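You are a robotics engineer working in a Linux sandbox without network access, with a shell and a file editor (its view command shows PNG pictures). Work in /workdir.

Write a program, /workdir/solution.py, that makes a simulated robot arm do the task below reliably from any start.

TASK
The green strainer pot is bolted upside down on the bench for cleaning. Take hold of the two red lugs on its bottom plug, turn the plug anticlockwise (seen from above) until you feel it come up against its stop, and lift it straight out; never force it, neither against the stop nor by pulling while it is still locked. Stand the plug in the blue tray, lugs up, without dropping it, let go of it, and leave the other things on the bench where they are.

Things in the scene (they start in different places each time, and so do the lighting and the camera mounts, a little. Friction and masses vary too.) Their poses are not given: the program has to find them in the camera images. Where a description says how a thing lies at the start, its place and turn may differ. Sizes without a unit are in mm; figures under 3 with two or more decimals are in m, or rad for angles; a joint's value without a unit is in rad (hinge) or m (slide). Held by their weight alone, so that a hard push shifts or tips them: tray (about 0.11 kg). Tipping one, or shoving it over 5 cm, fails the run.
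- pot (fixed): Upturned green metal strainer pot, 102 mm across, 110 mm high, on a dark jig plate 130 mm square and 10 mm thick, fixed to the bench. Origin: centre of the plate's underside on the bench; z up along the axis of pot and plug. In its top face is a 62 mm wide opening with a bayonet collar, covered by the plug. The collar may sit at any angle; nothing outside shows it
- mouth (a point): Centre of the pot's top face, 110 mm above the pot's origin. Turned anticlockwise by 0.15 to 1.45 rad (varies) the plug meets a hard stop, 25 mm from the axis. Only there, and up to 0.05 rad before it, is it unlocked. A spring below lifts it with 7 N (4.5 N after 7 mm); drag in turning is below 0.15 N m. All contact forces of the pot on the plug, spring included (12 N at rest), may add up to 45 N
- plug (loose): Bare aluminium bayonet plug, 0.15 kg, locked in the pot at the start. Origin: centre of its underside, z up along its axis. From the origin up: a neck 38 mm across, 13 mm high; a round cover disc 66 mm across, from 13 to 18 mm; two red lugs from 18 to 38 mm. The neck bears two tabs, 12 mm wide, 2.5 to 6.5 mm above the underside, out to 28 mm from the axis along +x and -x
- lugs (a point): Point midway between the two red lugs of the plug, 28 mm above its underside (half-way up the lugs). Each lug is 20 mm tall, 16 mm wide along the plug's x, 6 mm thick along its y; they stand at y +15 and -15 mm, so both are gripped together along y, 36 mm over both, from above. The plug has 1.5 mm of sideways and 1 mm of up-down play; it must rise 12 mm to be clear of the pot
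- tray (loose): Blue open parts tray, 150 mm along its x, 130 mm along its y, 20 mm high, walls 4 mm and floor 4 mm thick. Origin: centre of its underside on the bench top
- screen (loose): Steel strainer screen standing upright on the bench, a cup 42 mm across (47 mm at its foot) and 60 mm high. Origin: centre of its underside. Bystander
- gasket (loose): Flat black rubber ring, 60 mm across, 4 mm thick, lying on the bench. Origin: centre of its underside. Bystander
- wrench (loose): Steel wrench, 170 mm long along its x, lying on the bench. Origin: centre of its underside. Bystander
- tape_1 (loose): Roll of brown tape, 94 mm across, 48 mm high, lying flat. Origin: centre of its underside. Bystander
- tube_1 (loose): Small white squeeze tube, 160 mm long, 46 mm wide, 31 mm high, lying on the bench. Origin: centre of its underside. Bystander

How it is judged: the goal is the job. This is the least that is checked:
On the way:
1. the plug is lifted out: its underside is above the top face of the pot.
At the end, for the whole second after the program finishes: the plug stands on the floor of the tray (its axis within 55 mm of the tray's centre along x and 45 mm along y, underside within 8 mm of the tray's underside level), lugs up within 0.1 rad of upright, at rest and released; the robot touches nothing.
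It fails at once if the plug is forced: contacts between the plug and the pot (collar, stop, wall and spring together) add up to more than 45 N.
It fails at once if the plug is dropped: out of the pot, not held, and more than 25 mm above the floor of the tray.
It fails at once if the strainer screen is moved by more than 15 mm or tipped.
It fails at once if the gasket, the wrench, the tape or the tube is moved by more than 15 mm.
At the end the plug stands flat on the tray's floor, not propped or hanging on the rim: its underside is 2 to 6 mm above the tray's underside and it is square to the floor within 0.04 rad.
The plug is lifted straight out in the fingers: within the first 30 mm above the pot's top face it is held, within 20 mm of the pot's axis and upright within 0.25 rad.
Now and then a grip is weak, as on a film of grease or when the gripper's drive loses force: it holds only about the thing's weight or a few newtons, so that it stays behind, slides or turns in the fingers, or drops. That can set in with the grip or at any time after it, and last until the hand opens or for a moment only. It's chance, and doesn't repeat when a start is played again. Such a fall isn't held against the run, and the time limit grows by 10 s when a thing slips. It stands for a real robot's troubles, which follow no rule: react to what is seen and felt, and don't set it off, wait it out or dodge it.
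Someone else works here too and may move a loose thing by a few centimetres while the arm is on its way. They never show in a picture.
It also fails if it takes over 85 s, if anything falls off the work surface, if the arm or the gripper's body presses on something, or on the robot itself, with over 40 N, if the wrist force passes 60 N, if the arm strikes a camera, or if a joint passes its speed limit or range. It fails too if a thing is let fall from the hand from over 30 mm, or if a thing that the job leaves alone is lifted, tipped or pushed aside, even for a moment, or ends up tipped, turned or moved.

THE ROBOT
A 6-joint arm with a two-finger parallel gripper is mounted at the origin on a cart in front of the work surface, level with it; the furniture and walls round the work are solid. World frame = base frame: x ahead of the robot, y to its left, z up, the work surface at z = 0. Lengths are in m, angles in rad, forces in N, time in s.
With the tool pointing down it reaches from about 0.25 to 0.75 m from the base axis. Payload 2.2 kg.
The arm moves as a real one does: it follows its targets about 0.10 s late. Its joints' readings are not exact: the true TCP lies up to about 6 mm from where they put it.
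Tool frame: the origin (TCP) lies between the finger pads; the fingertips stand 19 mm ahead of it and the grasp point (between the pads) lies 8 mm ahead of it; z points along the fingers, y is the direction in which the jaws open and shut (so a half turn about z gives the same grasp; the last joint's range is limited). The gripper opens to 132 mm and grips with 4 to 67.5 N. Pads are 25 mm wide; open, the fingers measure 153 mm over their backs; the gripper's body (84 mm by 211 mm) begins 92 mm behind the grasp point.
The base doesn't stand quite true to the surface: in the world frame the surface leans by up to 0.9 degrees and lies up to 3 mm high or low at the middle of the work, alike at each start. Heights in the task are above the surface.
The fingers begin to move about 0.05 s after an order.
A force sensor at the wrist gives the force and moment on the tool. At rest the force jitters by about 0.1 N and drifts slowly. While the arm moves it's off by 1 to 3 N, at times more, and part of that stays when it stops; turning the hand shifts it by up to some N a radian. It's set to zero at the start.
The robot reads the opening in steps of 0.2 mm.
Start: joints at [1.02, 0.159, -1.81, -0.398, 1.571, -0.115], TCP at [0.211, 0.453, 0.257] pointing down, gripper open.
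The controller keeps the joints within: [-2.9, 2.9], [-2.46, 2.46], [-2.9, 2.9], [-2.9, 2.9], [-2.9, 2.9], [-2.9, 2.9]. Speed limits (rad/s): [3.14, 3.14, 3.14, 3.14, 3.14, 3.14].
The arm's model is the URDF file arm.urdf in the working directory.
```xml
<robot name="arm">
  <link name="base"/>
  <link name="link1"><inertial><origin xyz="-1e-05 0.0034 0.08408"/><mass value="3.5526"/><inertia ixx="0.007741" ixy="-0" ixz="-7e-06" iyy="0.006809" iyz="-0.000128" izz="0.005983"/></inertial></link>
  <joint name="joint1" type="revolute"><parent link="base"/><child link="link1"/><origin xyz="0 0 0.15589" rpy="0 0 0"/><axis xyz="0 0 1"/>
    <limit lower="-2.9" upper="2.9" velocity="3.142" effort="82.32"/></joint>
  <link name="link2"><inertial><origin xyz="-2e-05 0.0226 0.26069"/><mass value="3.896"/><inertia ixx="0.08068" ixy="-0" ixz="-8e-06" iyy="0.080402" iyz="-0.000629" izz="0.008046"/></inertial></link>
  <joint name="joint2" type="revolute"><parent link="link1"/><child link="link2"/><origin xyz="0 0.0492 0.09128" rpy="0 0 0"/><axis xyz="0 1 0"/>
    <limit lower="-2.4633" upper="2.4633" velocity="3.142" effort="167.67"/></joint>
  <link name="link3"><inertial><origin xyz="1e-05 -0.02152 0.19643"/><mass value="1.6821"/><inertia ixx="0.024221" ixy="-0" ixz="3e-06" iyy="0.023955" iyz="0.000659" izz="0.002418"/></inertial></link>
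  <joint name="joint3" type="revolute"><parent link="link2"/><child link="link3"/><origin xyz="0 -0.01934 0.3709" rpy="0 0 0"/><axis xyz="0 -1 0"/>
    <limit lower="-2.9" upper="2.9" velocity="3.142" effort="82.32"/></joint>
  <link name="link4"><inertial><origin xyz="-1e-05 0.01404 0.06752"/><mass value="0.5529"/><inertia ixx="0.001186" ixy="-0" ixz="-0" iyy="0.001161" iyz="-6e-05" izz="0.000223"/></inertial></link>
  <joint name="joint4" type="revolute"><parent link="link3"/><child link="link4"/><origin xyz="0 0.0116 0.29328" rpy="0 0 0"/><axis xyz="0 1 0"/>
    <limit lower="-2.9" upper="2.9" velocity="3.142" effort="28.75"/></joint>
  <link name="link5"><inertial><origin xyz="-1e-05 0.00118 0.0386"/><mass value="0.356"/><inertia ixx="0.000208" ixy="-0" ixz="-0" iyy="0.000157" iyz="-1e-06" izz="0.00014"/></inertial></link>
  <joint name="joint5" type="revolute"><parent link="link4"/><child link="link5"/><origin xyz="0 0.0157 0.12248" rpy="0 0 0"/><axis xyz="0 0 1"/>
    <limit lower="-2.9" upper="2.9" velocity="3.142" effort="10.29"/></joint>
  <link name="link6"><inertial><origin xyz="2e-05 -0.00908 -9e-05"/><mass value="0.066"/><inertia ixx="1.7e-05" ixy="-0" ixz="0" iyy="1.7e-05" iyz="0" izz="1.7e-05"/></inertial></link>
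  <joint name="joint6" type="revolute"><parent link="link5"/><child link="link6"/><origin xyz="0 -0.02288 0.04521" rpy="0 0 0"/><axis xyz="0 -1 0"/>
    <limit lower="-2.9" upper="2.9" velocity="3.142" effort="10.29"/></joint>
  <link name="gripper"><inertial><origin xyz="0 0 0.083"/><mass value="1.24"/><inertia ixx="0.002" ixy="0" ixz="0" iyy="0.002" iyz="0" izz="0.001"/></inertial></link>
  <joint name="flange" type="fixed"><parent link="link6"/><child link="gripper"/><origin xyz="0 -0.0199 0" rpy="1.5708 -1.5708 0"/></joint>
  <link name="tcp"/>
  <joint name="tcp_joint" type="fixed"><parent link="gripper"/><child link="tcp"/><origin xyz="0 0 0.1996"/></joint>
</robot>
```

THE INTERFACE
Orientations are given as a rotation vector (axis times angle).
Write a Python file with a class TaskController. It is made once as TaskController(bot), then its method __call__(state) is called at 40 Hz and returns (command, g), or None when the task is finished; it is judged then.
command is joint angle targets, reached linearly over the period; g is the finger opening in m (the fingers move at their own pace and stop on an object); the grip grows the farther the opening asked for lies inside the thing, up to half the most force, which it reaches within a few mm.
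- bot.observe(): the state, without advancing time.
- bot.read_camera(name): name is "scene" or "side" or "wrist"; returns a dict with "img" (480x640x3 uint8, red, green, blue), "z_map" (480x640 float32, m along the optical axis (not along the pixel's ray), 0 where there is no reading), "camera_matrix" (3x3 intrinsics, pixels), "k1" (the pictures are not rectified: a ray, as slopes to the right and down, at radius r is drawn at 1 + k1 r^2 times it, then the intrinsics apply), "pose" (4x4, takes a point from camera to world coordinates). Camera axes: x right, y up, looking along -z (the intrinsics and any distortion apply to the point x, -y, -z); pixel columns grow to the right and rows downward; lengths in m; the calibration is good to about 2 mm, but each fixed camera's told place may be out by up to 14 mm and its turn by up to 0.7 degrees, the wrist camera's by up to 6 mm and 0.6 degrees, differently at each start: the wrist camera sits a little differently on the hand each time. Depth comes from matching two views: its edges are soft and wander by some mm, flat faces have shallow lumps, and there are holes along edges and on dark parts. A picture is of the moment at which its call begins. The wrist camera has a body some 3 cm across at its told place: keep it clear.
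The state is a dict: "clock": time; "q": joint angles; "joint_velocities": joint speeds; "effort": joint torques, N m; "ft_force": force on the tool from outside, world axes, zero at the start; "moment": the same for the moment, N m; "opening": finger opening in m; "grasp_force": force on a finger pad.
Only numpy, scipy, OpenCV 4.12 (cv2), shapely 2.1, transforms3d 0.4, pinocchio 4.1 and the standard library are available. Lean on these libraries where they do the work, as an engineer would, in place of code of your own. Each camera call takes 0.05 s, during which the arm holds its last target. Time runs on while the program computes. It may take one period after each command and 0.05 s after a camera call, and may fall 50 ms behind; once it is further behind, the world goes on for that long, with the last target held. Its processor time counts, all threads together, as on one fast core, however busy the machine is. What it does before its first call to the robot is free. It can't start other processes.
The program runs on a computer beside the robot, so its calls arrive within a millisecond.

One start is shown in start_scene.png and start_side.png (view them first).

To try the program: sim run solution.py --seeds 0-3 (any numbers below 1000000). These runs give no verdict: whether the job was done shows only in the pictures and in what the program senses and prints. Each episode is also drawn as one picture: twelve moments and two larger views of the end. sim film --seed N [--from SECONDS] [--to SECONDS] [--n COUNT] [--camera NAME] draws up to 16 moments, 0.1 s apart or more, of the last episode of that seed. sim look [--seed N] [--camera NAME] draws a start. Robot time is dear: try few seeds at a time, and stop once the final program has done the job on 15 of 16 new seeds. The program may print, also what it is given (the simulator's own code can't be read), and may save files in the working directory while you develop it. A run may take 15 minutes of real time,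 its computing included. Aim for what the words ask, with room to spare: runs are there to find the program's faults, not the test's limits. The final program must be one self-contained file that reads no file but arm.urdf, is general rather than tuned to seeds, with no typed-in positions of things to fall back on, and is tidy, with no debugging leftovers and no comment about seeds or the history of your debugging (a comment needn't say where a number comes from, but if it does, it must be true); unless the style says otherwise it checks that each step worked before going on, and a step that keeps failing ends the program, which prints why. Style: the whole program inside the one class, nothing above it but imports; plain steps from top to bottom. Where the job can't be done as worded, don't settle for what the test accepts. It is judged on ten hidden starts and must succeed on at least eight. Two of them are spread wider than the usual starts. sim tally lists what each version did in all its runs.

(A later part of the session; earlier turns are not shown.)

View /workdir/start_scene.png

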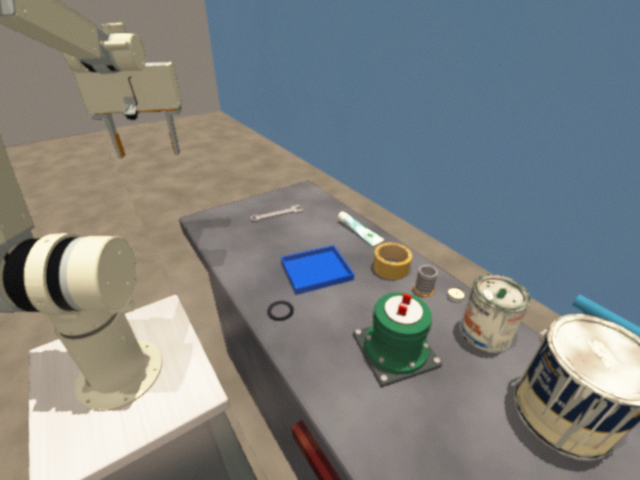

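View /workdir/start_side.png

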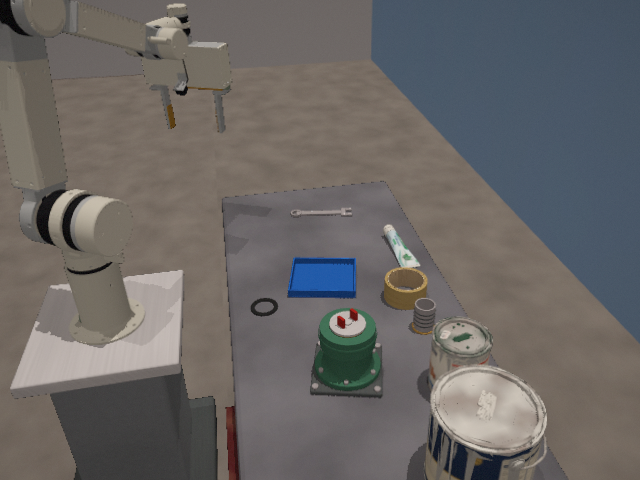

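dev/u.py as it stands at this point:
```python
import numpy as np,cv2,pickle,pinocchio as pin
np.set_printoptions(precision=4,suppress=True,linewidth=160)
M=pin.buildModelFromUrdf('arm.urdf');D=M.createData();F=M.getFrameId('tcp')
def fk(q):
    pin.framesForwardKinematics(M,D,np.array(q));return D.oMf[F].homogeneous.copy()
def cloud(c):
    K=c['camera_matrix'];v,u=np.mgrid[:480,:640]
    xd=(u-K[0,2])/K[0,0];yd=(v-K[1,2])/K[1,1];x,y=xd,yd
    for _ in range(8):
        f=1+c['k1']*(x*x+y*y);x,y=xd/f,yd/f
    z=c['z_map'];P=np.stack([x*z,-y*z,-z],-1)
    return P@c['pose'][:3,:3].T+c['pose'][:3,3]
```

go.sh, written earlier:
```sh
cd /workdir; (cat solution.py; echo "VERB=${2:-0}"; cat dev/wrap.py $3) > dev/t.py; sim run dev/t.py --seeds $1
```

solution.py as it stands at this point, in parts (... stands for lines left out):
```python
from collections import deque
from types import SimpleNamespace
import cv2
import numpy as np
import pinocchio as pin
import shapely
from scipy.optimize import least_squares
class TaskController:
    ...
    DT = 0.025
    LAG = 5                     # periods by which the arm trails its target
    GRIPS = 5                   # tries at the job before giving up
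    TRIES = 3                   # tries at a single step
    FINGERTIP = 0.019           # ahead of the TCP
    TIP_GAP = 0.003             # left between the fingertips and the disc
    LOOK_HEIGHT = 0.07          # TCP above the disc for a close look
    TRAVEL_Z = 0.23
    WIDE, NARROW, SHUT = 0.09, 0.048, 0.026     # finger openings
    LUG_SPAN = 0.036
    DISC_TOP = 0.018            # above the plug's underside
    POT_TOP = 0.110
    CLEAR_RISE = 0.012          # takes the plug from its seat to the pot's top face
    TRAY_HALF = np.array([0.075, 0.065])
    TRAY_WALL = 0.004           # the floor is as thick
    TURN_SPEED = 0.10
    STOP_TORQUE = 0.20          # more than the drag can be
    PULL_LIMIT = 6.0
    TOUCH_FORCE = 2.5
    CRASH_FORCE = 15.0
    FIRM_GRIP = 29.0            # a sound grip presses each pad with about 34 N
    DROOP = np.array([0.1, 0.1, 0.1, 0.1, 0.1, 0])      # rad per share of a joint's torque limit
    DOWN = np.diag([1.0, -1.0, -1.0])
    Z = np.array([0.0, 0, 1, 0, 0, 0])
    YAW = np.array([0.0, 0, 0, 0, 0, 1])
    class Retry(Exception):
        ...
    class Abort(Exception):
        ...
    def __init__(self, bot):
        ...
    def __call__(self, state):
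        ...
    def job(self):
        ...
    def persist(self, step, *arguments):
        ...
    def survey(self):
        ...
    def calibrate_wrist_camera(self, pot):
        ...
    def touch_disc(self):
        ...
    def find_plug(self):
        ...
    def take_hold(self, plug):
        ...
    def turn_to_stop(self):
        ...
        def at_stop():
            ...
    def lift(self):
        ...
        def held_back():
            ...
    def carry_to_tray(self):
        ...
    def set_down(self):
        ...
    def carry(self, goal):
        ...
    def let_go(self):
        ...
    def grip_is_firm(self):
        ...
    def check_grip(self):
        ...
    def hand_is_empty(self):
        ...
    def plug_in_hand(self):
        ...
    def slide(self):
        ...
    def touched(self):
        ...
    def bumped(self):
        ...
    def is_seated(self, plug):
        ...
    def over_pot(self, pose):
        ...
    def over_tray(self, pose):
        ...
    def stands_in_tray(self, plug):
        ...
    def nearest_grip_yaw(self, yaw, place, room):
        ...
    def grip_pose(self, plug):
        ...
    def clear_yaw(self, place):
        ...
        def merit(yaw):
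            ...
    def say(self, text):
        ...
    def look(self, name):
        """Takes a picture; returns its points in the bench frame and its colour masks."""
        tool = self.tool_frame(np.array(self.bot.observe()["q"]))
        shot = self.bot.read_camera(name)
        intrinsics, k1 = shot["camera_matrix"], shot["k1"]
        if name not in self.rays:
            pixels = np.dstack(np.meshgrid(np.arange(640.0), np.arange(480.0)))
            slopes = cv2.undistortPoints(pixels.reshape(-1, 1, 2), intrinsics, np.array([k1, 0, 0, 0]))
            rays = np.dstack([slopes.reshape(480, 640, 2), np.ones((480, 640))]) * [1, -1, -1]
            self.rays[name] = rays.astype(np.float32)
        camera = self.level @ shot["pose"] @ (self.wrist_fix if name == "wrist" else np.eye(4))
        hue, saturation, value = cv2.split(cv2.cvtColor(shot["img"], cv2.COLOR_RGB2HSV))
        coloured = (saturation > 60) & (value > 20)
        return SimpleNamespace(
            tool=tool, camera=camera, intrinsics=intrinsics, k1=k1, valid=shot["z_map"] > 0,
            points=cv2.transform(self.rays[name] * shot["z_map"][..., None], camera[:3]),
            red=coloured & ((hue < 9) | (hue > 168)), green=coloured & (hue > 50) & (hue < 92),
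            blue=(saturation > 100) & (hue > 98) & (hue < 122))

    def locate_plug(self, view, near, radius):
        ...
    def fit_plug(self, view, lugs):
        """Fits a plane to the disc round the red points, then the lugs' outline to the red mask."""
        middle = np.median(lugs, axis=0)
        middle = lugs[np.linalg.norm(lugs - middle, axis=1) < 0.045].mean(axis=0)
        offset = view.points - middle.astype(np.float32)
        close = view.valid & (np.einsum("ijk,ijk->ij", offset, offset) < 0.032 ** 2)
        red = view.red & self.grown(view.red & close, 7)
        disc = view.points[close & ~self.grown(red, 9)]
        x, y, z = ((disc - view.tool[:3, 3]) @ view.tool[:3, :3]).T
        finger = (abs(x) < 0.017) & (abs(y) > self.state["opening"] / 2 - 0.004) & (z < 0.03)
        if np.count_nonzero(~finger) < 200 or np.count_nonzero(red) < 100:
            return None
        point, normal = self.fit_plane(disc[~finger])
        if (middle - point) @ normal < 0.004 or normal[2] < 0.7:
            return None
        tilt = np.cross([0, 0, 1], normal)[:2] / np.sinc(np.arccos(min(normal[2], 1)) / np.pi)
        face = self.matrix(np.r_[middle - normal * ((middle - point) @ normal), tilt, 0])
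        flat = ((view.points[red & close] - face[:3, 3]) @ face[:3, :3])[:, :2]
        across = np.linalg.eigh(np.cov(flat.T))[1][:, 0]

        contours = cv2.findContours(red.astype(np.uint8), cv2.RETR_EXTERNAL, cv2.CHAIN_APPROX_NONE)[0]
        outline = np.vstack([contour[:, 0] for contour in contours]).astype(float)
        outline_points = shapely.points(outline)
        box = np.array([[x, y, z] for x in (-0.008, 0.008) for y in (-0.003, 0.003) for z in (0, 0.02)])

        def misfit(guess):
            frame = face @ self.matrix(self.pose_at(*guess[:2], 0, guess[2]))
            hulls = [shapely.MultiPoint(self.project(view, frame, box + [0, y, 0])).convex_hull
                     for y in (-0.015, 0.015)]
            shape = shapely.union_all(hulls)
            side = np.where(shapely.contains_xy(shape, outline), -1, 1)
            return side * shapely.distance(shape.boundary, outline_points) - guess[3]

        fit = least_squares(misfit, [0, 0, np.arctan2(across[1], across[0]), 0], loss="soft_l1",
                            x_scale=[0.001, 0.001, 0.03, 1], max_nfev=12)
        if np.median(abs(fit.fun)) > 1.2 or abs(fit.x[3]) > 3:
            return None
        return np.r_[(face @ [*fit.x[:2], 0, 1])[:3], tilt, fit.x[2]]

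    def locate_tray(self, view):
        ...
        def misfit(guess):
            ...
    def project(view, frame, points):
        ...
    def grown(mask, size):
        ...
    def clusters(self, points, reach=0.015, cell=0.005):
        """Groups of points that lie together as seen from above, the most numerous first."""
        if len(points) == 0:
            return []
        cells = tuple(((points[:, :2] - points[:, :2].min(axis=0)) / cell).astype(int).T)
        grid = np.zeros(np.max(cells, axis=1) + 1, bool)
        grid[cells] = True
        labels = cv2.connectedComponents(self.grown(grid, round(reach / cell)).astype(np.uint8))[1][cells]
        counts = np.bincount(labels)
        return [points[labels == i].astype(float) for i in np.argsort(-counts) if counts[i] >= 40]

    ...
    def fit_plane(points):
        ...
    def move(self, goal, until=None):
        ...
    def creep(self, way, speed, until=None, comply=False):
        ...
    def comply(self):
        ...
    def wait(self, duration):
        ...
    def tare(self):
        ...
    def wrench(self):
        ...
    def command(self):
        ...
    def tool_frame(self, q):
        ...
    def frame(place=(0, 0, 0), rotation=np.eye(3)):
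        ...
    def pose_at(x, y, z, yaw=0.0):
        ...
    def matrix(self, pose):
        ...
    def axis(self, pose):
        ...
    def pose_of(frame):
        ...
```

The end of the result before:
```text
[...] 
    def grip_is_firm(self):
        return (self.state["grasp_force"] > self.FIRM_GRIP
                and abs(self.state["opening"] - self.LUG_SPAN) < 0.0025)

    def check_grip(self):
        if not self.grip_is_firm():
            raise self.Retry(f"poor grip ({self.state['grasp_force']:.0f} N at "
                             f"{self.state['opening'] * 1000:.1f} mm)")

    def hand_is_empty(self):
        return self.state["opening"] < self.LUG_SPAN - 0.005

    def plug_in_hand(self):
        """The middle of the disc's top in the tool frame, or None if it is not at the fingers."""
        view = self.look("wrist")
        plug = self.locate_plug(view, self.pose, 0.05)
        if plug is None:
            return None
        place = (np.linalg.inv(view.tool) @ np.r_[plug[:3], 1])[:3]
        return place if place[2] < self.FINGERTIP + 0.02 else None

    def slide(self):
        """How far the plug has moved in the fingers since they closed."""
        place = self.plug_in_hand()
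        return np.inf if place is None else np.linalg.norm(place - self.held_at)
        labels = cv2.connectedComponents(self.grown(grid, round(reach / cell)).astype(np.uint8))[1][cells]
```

```bash
cd /workdir; python3 - <<'E'
s=open('solution.py').read()
s=s.replace('''        labels = cv2.connectedComponents(self.grown(grid, round(reach / cell)).astype(np.uint8))[1][cells]
''','''        joined = self.grown(grid, round(reach / cell)).astype(np.uint8)
        labels = cv2.connectedComponents(joined)[1][cells]
''')
open('solution.py','w').write(s)
E
sim run solution.py --seeds 100-115
```

```text
seed 100: ran (33.45 s)
  peaks (forces smoothed over 0.04 s; joint_speed as a share of its limit): {'wrist_N': 8.12, 'joint_speed': 0.67}
  printed:
    19.7 s: felt the stop after 0.53 rad
    32.0 s: the plug stands in the tray
seed 101: ran (37.0 s, 0.05 s of it while the program computed)
  peaks (forces smoothed over 0.04 s; joint_speed as a share of its limit): {'wrist_N': 6.82, 'joint_speed': 0.67}
  printed:
    23.0 s: felt the stop after 0.64 rad
    35.6 s: the plug stands in the tray
seed 102: ran (33.3 s)
  peaks (forces smoothed over 0.04 s; joint_speed as a share of its limit): {'wrist_N': 7.55, 'joint_speed': 0.67}; upsets: ['tray was moved 26 mm at 24.8 s']
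  printed:
    19.3 s: felt the stop after 0.59 rad
    31.9 s: the plug stands in the tray
seed 103: ran (20.37 s)
  peaks (forces smoothed over 0.04 s; joint_speed as a share of its limit): {'wrist_N': 1.56, 'joint_speed': 0.67}; upsets: ['tray was moved 18 mm at 1.3 s']
  printed:
    6.6 s: lost sight of the plug while calibrating the wrist camera
    12.8 s: lost sight of the plug while calibrating the wrist camera
    19.0 s: lost sight of the plug while calibrating the wrist camera
    Gave up at 19.0 s: calibrate_wrist_camera keeps failing
seed 104: ran (39.55 s)
  peaks (forces smoothed over 0.04 s; joint_speed as a share of its limit): {'wrist_N': 6.53, 'joint_speed': 0.67}
  printed:
    25.9 s: felt the stop after 1.12 rad
    38.1 s: the plug stands in the tray
seed 105: ran (35.45 s)
  peaks (forces smoothed over 0.04 s; joint_speed as a share of its limit): {'wrist_N': 7.71, 'joint_speed': 0.67}; upsets: ['tray was moved 29 mm at 27.1 s']
  printed:
    21.4 s: felt the stop after 0.70 rad
    34.0 s: the plug stands in the tray
seed 106: ran (5.38 s)
  peaks (forces smoothed over 0.04 s; joint_speed as a share of its limit): {'wrist_N': 1.08, 'joint_speed': 0.43}
  printed:
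    3.0 s: no plug to be seen on the pot
    3.5 s: no plug to be seen on the pot
    4.0 s: no plug to be seen on the pot
    Gave up at 4.0 s: calibrate_wrist_camera keeps failing
seed 107: ran (40.03 s)
  peaks (forces smoothed over 0.04 s; joint_speed as a share of its limit): {'wrist_N': 7.72, 'joint_speed': 0.67}
  printed:
    26.1 s: felt the stop after 1.26 rad
    38.6 s: the plug stands in the tray
seed 108: ran (43.38 s)
  peaks (forces smoothed over 0.04 s; joint_speed as a share of its limit): {'wrist_N': 6.2, 'joint_speed': 0.67}; upsets: ['tray was moved 27 mm at 34.9 s']
  printed:
    17.1 s: taking a new grip: poor grip (24 N at 35.9 mm)
    29.5 s: felt the stop after 0.69 rad
    42.0 s: the plug stands in the tray
seed 109: ran (43.55 s)
  peaks (forces smoothed over 0.04 s; joint_speed as a share of its limit): {'wrist_N': 7.19, 'joint_speed': 0.67}
  printed:
    29.6 s: felt the stop after 1.36 rad
    42.1 s: the plug stands in the tray
seed 110: ran (43.23 s)
  peaks (forces smoothed over 0.04 s; joint_speed as a share of its limit): {'wrist_N': 7.4, 'joint_speed': 0.67}
  printed:
    17.6 s: taking a new grip: poor grip (20 N at 35.9 mm)
    29.1 s: felt the stop after 0.60 rad
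    41.8 s: the plug stands in the tray
seed 111: ran (34.25 s)
  peaks (forces smoothed over 0.04 s; joint_speed as a share of its limit): {'wrist_N': 6.23, 'joint_speed': 0.67}
  printed:
    20.1 s: felt the stop after 0.57 rad
    32.9 s: the plug stands in the tray
seed 112: ran (44.3 s)
  peaks (forces smoothed over 0.04 s; joint_speed as a share of its limit): {'wrist_N': 7.05, 'joint_speed': 0.67}
  printed:
    16.3 s: taking a new grip: poor grip (25 N at 35.9 mm)
    29.9 s: felt the stop after 0.81 rad
    42.9 s: the plug stands in the tray
seed 113: ran (39.2 s)
  peaks (forces smoothed over 0.04 s; joint_speed as a share of its limit): {'wrist_N': 5.78, 'joint_speed': 0.67}
  printed:
    25.2 s: felt the stop after 1.12 rad
    37.8 s: the plug stands in the tray
seed 114: ran (34.28 s)
  peaks (forces smoothed over 0.04 s; joint_speed as a share of its limit): {'wrist_N': 7.19, 'joint_speed': 0.67}
  printed:
    20.3 s: felt the stop after 0.52 rad
    32.9 s: the plug stands in the tray
seed 115: ran (37.05 s)
  peaks (forces smoothed over 0.04 s; joint_speed as a share of its limit): {'wrist_N': 7.13, 'joint_speed': 0.67}
  printed:
    23.2 s: felt the stop after 0.82 rad
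    35.6 s: the plug stands in the tray
seed 100 drawn, picture: /workdir/pics/film_38_100.png
seed 101 drawn, picture: /workdir/pics/film_38_101.png
seed 102 drawn, picture: /workdir/pics/film_38_102.png
seed 103 drawn, picture: /workdir/pics/film_38_103.png
seed 104 drawn, picture: /workdir/pics/film_38_104.png
seed 105 drawn, picture: /workdir/pics/film_38_105.png
seed 106 drawn, picture: /workdir/pics/film_38_106.png
seed 107 drawn, picture: /workdir/pics/film_38_107.png
seed 108 drawn, picture: /workdir/pics/film_38_108.png
seed 109 drawn, picture: /workdir/pics/film_38_109.png
seed 110 drawn, picture: /workdir/pics/film_38_110.png
seed 111 drawn, picture: /workdir/pics/film_38_111.png
seed 112 drawn, picture: /workdir/pics/film_38_112.png
seed 113 drawn, picture: /workdir/pics/film_38_113.png
seed 114 drawn, picture: /workdir/pics/film_38_114.png
seed 115 drawn, picture: /workdir/pics/film_38_115.png
16 run
```

```bash
cd /workdir; cat > dev/inj.py <<'E'

B2=TaskController
class Bot:
    def __init__(s,b): s.b=b
    def observe(s): return s.b.observe()
    def read_camera(s,n): s.last=s.b.read_camera(n); return s.last
class TaskController(B2):
    def __init__(s,b): super().__init__(Bot(b))
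    def locate_plug(s,v,near,r):
        p=super().locate_plug(v,near,r)
        if p is None:
            pickle.dump((s.bot.last,s.state,near,r),open('dev/bad_%d.pkl'%(s.state['clock']*10),'wb')); raise s.Abort('dump')
        return p
E
bash dev/go.sh 103 1 dev/inj.py; bash dev/go.sh 106 1 dev/inj.py
cat > dev/a.py <<'E'
from u import *
import glob
o=[]
for f in sorted(glob.glob('dev/bad_*')):
    c=pickle.load(open(f,'rb'))[0];h,s,v=cv2.split(cv2.cvtColor(c['img'],cv2.COLOR_RGB2HSV))
    m=(s>60)&(v>20)&((h<9)|(h>168));I=c['img'][...,::-1];J=I.copy();J[m]=(0,255,255)
    o.append(np.hstack([cv2.resize(x[150:370,210:430],None,fx=3,fy=3,interpolation=0) for x in (I,J)]))
cv2.imwrite('m.png',np.vstack(o))
E
python3 dev/a.py
```

View /workdir/m.png

```text
seed 103: ran (7.97 s)
  peaks (forces smoothed over 0.04 s; joint_speed as a share of its limit): {'wrist_N': 1.2, 'joint_speed': 0.67}; upsets: ['tray was moved 18 mm at 1.3 s']
  printed:
      0.0 persist
        clusters [4580, 130]    clusters [3915]    plug [ 0.4509 -0.1857  0.1119  0.0095 -0.0071  2.6517]
        plug [ 0.4503 -0.1859  0.1121  0.0075 -0.0068  2.6618]
        plug [ 0.4459 -0.1812  0.1121  0.0149 -0.0036  2.6585]
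        plug None
    Gave up at 6.6 s: dump
      6.6 
    log x
seed 103 drawn, picture: /workdir/pics/film_39_103.png
1 run
seed 106: ran (4.38 s)
  peaks (forces smoothed over 0.04 s; joint_speed as a share of its limit): {'wrist_N': 1.08, 'joint_speed': 0.43}
  printed:
      0.0 persist
        clusters [3981, 116]    clusters [4920]    plug None
    Gave up at 3.0 s: dump
      3.0 
    log x
seed 106 drawn, picture: /workdir/pics/film_40_106.png
1 run
```

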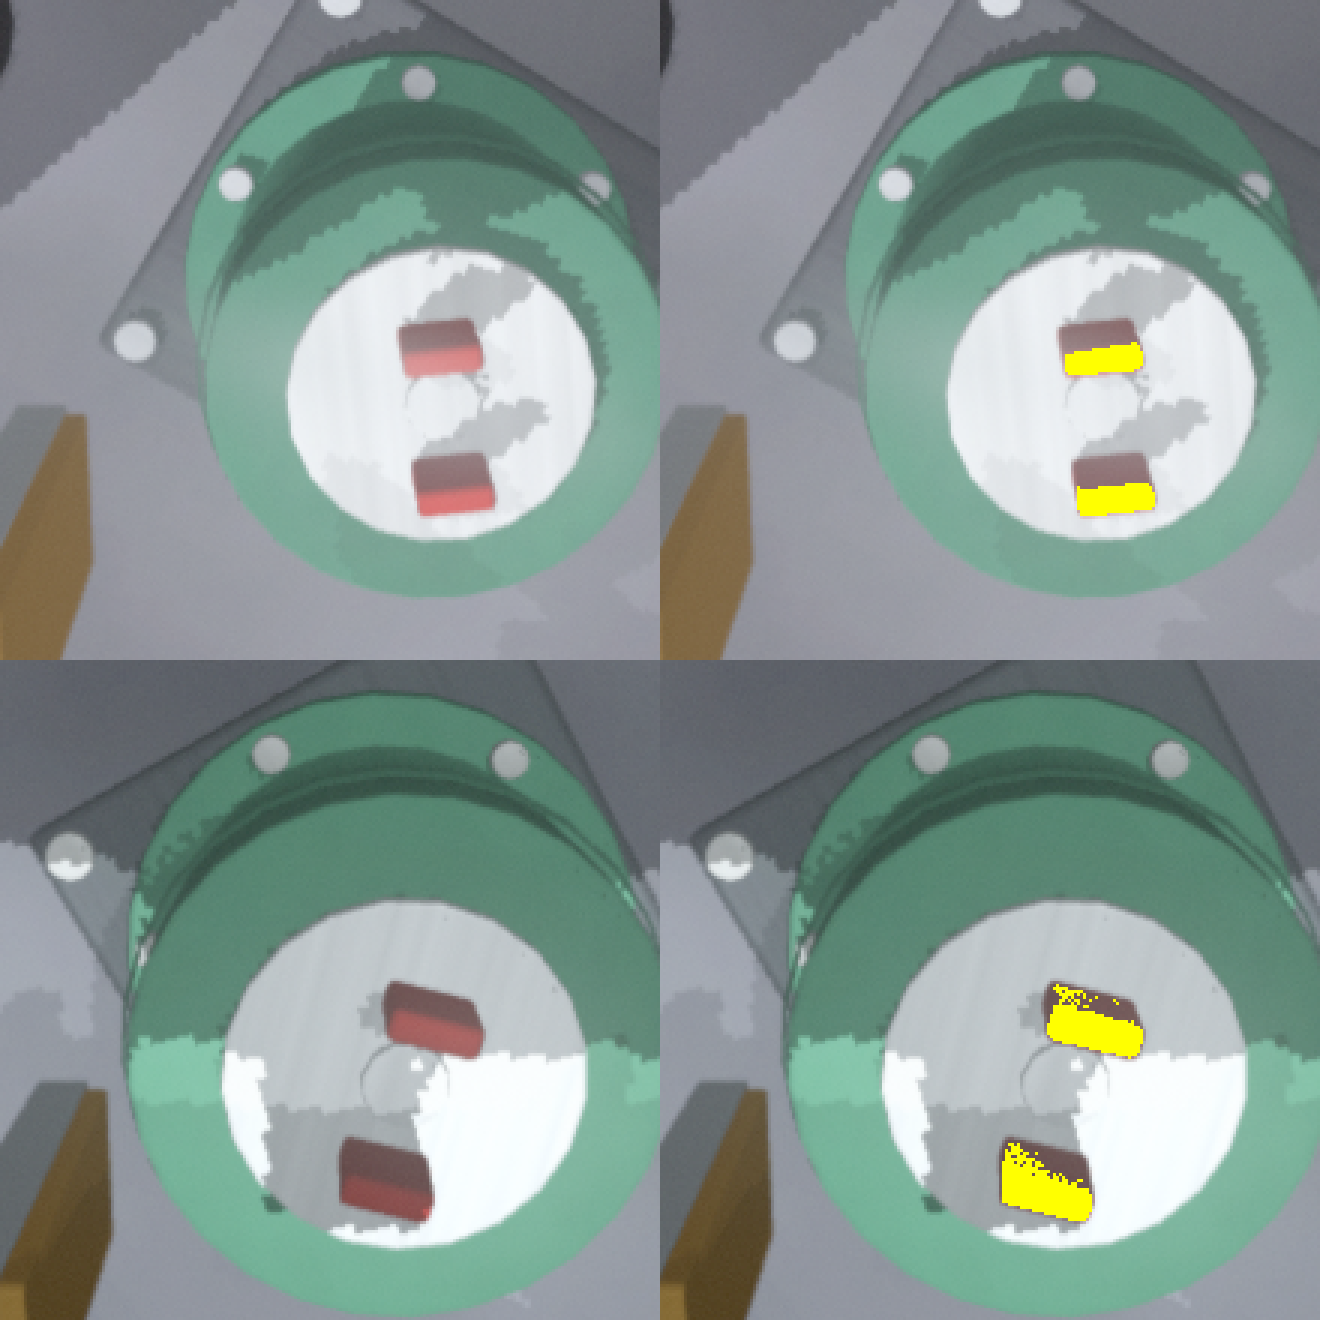

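```bash
cd /workdir; python3 - <<'E'
s=open('solution.py').read()
def rep(a,b):
    global s
    assert s.count(a)==1,(s.count(a),a)
    s=s.replace(a,b)
i=s.index('        hue, saturation, value');j=s.index('    def locate_plug')
s=s[:i]+'''        r, g, b = cv2.split(shot["img"].astype(np.int16))     # differences between them survive glare
        return SimpleNamespace(
            tool=tool, camera=camera, intrinsics=intrinsics, k1=k1, image=shot["img"],
            points=cv2.transform(self.rays[name] * shot["z_map"][..., None], camera[:3]),
            valid=shot["z_map"] > 0, red=self.is_red(r, g, b, 15 + g // 8),
            green=(g - r > 10 + r // 8) & (g > b), blue=(b - r > 20 + r // 3) & (b - g > 10))

    @staticmethod
    def is_red(r, g, b, margin):
        """Red by more than `margin`, and not the orange of the finger pads."""
        return (r - g > margin) & (2 * abs(g - b) < r - g)

'''+s[j:]
rep('''        red = view.red & self.grown(view.red & close, 7)
        disc = view.points[close & ~self.grown(red, 9)]
''','''        if np.count_nonzero(close & ~view.red) < 200:
            return None
        around = self.grown(close, 7)
        white = np.median(view.image[close & ~view.red], axis=0) + 1
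        red = np.zeros_like(close)
        red[around] = self.is_red(*(view.image[around] * white[1] / white).T, 0.05 * white[1] + 2)
        red = cv2.medianBlur(red.astype(np.uint8), 3) > 0
        disc = view.points[close & ~self.grown(red, 9)]
''')
rep("np.count_nonzero(red) < 100","np.count_nonzero(red & close) < 100")
open('solution.py','w').write(s)
E
cat > dev/st.py <<'E'
import sys;sys.path.insert(0,'.')
from u import *
import glob,time
from solution import TaskController as T
class B:
    def observe(s): return s.st
    def read_camera(s,n): return s.c
rng=np.random.default_rng(0)
V={'orig':lambda I:I,'glare':lambda I:I*.75+60,'dark':lambda I:I*.45,'warm':lambda I:I*[1.1,1,.82],'cold':lambda I:I*[.87,1,1.12],'pink':lambda I:I*[1.08,.95,1.02],'bright':lambda I:I*1.4,'noise':lambda I:I+rng.normal(0,4,I.shape),'blur':lambda I:cv2.GaussianBlur(I,(0,0),1.3)}
plug=[];tray=[];fixed=[]
for f in sorted(glob.glob('dev/p1_*')):
    d=pickle.load(open(f,'rb'));plug+=d['w'][:4];tray+=d['w'][5:];fixed.append(d)
fixed.append(pickle.load(open(glob.glob('dev/start_*')[0],'rb')))
plug+=[pickle.load(open(f,'rb'))[:2] for f in sorted(glob.glob('dev/bad_*'))]
def view(c,st,fn,n='wrist'):
    b=B();b.st=st;b.c=dict(c,img=np.clip(fn(c['img'].astype(float)),0,255).astype('u1'));t=T(b);t.state=st;t.bench_z=0;return t,t.look(n)
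print(list(V))
for c,st in plug:
    o=[];p0=None
    for k,fn in V.items():
        t,v=view(c,st,fn);t0=time.process_time();p=t.locate_plug(v,v.tool[:3,3],.08);dt=time.process_time()-t0
        if p0 is None: p0=p
        o.append('None' if p is None else '%.2f/%.3f'%(np.linalg.norm(p[:3]-p0[:3])*1e3,abs(np.sin(p[5]-p0[5]))))
    print(p0[[0,1,2,5]],*o,'%.3f'%dt)
for c,st in tray:
    o=[]
    for k,fn in V.items():
        t,v=view(c,st,fn);o.append((t.tray[:3]*1e3).round().astype(int) if t.locate_tray(v) else None)
    print(*o)
for d in fixed:
  for n in('scene','side'):
    o=[]
    for k,fn in V.items():
        t,v=view(d[n],plug[0][1],fn,n);x,y,z=np.moveaxis(v.points,-1,0);near=v.valid&(x>.2)&(np.hypot(x,y)<.9)
        G=t.clusters(v.points[near&v.green&(z>.03)&(z<.13)]);Bl=t.clusters(v.points[near&v.blue&(abs(z)<.04)])
        o.append(str([len(a) for a in G][:2])+str([len(a) for a in Bl][:2]))
    print(n,*o)
E
python3 dev/st.py
```

```text
['orig', 'glare', 'dark', 'warm', 'cold', 'pink', 'bright', 'noise', 'blur']
[ 0.4636  0.0495  0.115  -1.2619] 0.00/0.000 0.06/0.001 0.03/0.003 0.01/0.001 0.01/0.001 0.01/0.000 0.02/0.003 0.02/0.003 0.02/0.001 0.020
[ 0.4638  0.0488  0.1153 -1.259 ] 0.00/0.000 0.02/0.001 0.03/0.001 0.00/0.000 0.01/0.001 0.02/0.001 0.03/0.002 0.01/0.001 0.06/0.000 0.022
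[ 0.4656  0.0556  0.1155 -1.2666] 0.00/0.000 0.04/0.003 0.01/0.004 0.02/0.001 0.05/0.004 0.04/0.001 0.22/0.010 0.03/0.008 0.03/0.007 0.023
[ 0.4709  0.0471  0.1153 -1.2559] 0.00/0.000 0.02/0.005 0.03/0.005 0.03/0.001 0.03/0.001 0.01/0.003 0.07/0.001 0.02/0.002 0.01/0.001 0.023
[ 0.4808 -0.1203  0.1142  2.6819] 0.00/0.000 0.05/0.002 0.06/0.000 0.01/0.000 0.02/0.001 0.01/0.000 0.03/0.007 0.09/0.011 0.19/0.003 0.019
[ 0.481  -0.1206  0.1141  2.6835] 0.00/0.000 0.03/0.000 0.04/0.000 0.00/0.000 0.01/0.001 0.01/0.000 0.01/0.000 0.10/0.000 0.15/0.001 0.024
[ 0.4877 -0.1219  0.1142  2.6806] 0.00/0.000 0.03/0.000 0.03/0.000 0.02/0.000 0.04/0.001 0.02/0.000 0.05/0.000 0.06/0.000 0.12/0.002 0.021
[ 0.4796 -0.1273  0.1141  2.6855] 0.00/0.000 0.01/0.000 0.01/0.001 0.03/0.000 0.02/0.000 0.01/0.000 0.13/0.000 0.05/0.001 0.03/0.000 0.021
[ 0.4305 -0.1956  0.1133 -0.9307] 0.00/0.000 0.04/0.002 0.02/0.001 0.01/0.000 0.05/0.001 0.02/0.001 0.32/0.004 0.03/0.004 0.22/0.006 0.021
[ 0.4487 -0.1756  0.1121  2.646 ] 0.00/0.000 0.05/0.002 0.04/0.001 0.01/0.000 0.02/0.000 0.01/0.003 0.06/0.001 0.13/0.000 0.26/0.002 0.025
[ 509 -166   -3] [ 509 -166   -3] [ 509 -166   -3] [ 509 -166   -3] [ 509 -166   -3] [ 509 -166   -3] [ 509 -166   -3] [ 509 -166   -3] [ 509 -166   -3]
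[ 509 -167   -3] [ 509 -167   -3] [ 509 -167   -3] [ 509 -167   -3] [ 509 -167   -3] [ 509 -167   -3] [ 509 -167   -3] [ 510 -167   -3] [ 509 -167   -3]
[407 223   0] [407 223   0] [407 223   0] [407 223   0] [407 223   0] [407 223   0] [407 223   0] [407 223   0] [407 223   0]
[407 222   0] [408 222   0] [408 222   0] [408 222   0] [408 222   0] [408 222   0] [408 222   0] [408 222   0] [408 222   0]
scene [1766, 58][3853] [756][3690] [870][3731] [1697, 41][3703] [1811, 95][4044, 76] [1657][3824] [1788, 61][3884] [1721, 52][3858] [1771, 42][3885]
side [1333, 81][3905] [894][3831] [906][3841] [1323, 61][3836] [1334, 86][3984, 126] [1318, 43][3891] [1341, 86][3923] [1307, 69][3903] [1342, 52][3967]
scene [1759, 60][1968] [1707, 41][1888] [1714, 44][1906] [1718, 45][1876] [1833, 92][2070, 58] [1699, 41][1955] [1743, 63][1979] [1758, 60][1969] [1770, 46][1999]
side [1675, 72][2022] [1560][1968] [1605][1984] [1660, 58][1967] [1688, 98][2084, 45] [1658][2015] [1678, 76][2028] [1669, 69][2026] [1673, 46][2070]
scene [1060, 54][2874] [970][2750] [993][2776] [1035, 45][2753] [1084, 159][3015, 65] [1022][2848] [1067, 60][2897] [1059, 56][2877] [1068, 46][2908]
side [1349, 75][3269] [1111][3222] [1174, 48][3225] [1335, 57][3214] [1345, 79][3348, 125] [1328, 52][3258] [1354, 82][3275] [1335, 77][3264] [1360, 55][3336]
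```

```bash
cd /workdir; bash dev/go.sh 103 1 | grep -v '  plug \['; bash dev/go.sh 106 1| grep -v '  plug \['
```

```text
seed 103: ran (37.23 s)
  peaks (forces smoothed over 0.04 s; joint_speed as a share of its limit): {'wrist_N': 7.14, 'joint_speed': 0.67}; upsets: ['tray was moved 18 mm at 1.3 s']
  printed:
      0.0 persist
      6.6 touch_disc
      12.7 take_hold
        inhand [-0.0001  0.0001  0.0216] 33.75009298324585 0.03586
      15.8 turn_to_stop
    23.1 s: felt the stop after 0.68 rad
        inhand [0.     0.0001 0.0216] 33.749991059303284 0.03586
      23.4 lift
        inhand [0.0002 0.0001 0.0216] 33.75245153903961 0.03586
        inhand [0.0001 0.     0.0217] 33.74963700771332 0.03586
        inhand [0.0001 0.0001 0.0216] 33.74941170215607 0.03586
      27.0 carry_to_tray
        tray True [ 0.4224  0.2019 -0.0073  0.      0.      0.115 ] -0.00437803687589268
      29.6 set_down
        tray True [ 0.4229  0.2011 -0.0068  0.      0.      0.1149] -0.00437803687589268
        inhand [0.0001 0.0001 0.0216] 33.74962627887726 0.03586
      34.1 let_go
        tray True [ 0.4228  0.2012 -0.0068  0.      0.      0.1155] -0.00437803687589268
        final off [ 0.1387  0.8846 22.2432] tilt [-0.0011  0.0036] seat [ 0.4524 -0.1788  0.1116] tray [0.4228 0.2012]
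    35.8 s: the plug stands in the tray
      35.8 
    log 45241 | touch xy 3.0 z -1.9..4.2 Mz 0.02 | take_ xy 2.2 z -1.5..1.6 Mz 0.02 | turn_ xy 5.8 z 0.0..5.7 Mz 0.20 | lift xy 5.4 z -2.1..6.1 Mz 0.11 | set_d xy 1.4 z -3.2..5.3 Mz 0.02
seed 103 drawn, picture: /workdir/pics/film_41_103.png
1 run
seed 106: ran (37.13 s)
  peaks (forces smoothed over 0.04 s; joint_speed as a share of its limit): {'wrist_N': 6.82, 'joint_speed': 0.67}
  printed:
      0.0 persist
      6.7 touch_disc
      12.8 take_hold
        inhand [0.0003 0.     0.0216] 33.749629855155945 0.03586
      15.9 turn_to_stop
    21.2 s: felt the stop after 0.48 rad
        inhand [0.0003 0.     0.0216] 33.7524676322937 0.03586
      21.5 lift
        inhand [ 0.0003 -0.      0.0216] 33.74954402446747 0.03586
        inhand [ 0.0004 -0.      0.0216] 33.74940276145935 0.03586
        inhand [0.0004 0.     0.0216] 33.74952256679535 0.03586
      25.1 carry_to_tray
        tray True [ 0.4433  0.084  -0.0068  0.      0.      2.9681] -0.004392700549841866
      27.5 set_down
        tray True [ 0.4435  0.0831 -0.0061  0.      0.      2.968 ] -0.004392700549841866
        inhand [0.0012 0.0001 0.0216] 33.74943137168884 0.03586
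      31.9 let_go
        plug None
      33.6 find_plug
        tray True [ 0.4433  0.0842 -0.0069  0.      0.      2.9768] -0.004392700549841866
        final off [-0.6306 -0.4294 22.3368] tilt [-0.012  0.001] seat [ 0.4311 -0.1931  0.1116] tray [0.4433 0.0842]
    35.7 s: the plug stands in the tray
      35.7 
    log 43108 | touch xy 2.5 z -2.6..5.6 Mz 0.03 | take_ xy 2.3 z -0.9..1.1 Mz 0.02 | turn_ xy 5.0 z -0.5..5.9 Mz 0.25 | lift xy 5.5 z -2.0..5.5 Mz 0.12 | set_d xy 2.9 z -3.4..3.9 Mz 0.02
seed 106 drawn, picture: /workdir/pics/film_42_106.png
1 run
```

```bash
cd /workdir; mkdir -p dev/old; mv dev/bad_* dev/old/; cat > dev/inj.py <<'E'

B2=TaskController
class Bot:
    def __init__(s,b): s.b=b
    def observe(s): return s.b.observe()
    def read_camera(s,n): s.last=s.b.read_camera(n); return s.last
class TaskController(B2):
    def __init__(s,b): super().__init__(Bot(b))
    def locate_plug(s,v,near,r):
        p=super().locate_plug(v,near,r)
        if s.state['clock']>12: pickle.dump((s.bot.last,s.state,near,r),open('dev/v_%d.pkl'%(s.state['clock']*10),'wb'))
        return p
E
bash dev/go.sh 106 0 dev/inj.py
cat > dev/a.py <<'E'
import sys;sys.path.insert(0,'.')
from u import *
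import glob,solution
from solution import TaskController as T
class B:
    def observe(s): return s.st
    def read_camera(s,n): return s.c
o=[];fc=cv2.findContours;ls=solution.least_squares
def spy(m,*a): global MASK;MASK=m;return fc(m,*a)
def spy2(*a,**k): r=ls(*a,**k);print(r.x,np.median(abs(r.fun)),r.nfev,r.status);return r
cv2.findContours=spy;solution.least_squares=spy2
for f in sorted(glob.glob('dev/v_*')):
    b=B();b.c,b.st=pickle.load(open(f,'rb'))[:2];t=T(b);t.state=b.st;v=t.look('wrist');print(f,t.locate_plug(v,v.tool[:3,3],.08))
    I=b.c['img'][...,::-1];J=I.copy();J[MASK>0]=(0,255,255)
    o.append(np.hstack([cv2.resize(x[210:400,230:450],None,fx=3,fy=3,interpolation=0) for x in (I,J)]))
cv2.imwrite('m.png',np.vstack(o[-3:]))
E
python3 dev/a.py
```

View /workdir/m.png

```text
seed 106: ran (37.13 s)
  peaks (forces smoothed over 0.04 s; joint_speed as a share of its limit): {'wrist_N': 6.82, 'joint_speed': 0.67}
  printed:
        clusters [4028, 134]    clusters [4936]21.2 s: felt the stop after 0.48 rad
        plug None
        final off [-0.6306 -0.4294 22.3368] tilt [-0.012  0.001] seat [ 0.4311 -0.1931  0.1116] tray [0.4433 0.0842]
    35.7 s: the plug stands in the tray
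    log 43108 | touch xy 2.5 z -2.6..5.6 Mz 0.03 | take_ xy 2.3 z -0.9..1.1 Mz 0.02 | turn_ xy 5.0 z -0.5..5.9 Mz 0.25 | lift xy 5.5 z -2.0..5.5 Mz 0.12 | set_d xy 2.9 z -3.4..3.9 Mz 0.02
seed 106 drawn, picture: /workdir/pics/film_43_106.png
1 run
[-0.0008 -0.0005 -0.916  -0.9939] 0.4557860534061975 8 2
dev/v_127.pkl [ 0.4279 -0.1943  0.1137  0.015  -0.0131 -0.916 ]
[-0.0011  0.0018 -0.9199 -1.0467] 0.477217047310193 10 2
dev/v_159.pkl [ 0.4278 -0.1945  0.1138  0.0152 -0.0146 -0.9199]
[-0.002  -0.0001  2.6845 -1.0878] 0.4544785633148889 11 2
dev/v_215.pkl [ 0.4277 -0.196   0.1139  0.016  -0.0126  2.6845]
[-0.0021 -0.0003  2.6818 -1.0921] 0.4629712924306848 10 2
dev/v_231.pkl [ 0.4279 -0.1955  0.1167  0.0187 -0.0139  2.6818]
[-0.0021 -0.0005  2.6778 -1.1504] 0.4717139495381221 11 2
dev/v_242.pkl [ 0.4281 -0.1947  0.1237  0.0217 -0.0143  2.6778]
[-0.0022  0.0004  2.6777 -1.1069] 0.4548401995587734 9 2
dev/v_251.pkl [ 0.4282 -0.1961  0.1393  0.0162 -0.0148  2.6777]
[-0.0009 -0.0003  2.755  -0.3042] 0.51887674928415 10 2
dev/v_286.pkl [ 0.4434  0.0829  0.0544  0.0163 -0.0149  2.755 ]
[-0.0047  0.0007  2.9755  0.5785] 3.0198970237516862 12 0
dev/v_336.pkl None
[-0.0012 -0.0006  2.7392 -1.5404] 0.4109279640244603 7 2
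dev/v_357.pkl [ 0.4423  0.083   0.0213  0.0058 -0.0065  2.7392]
```

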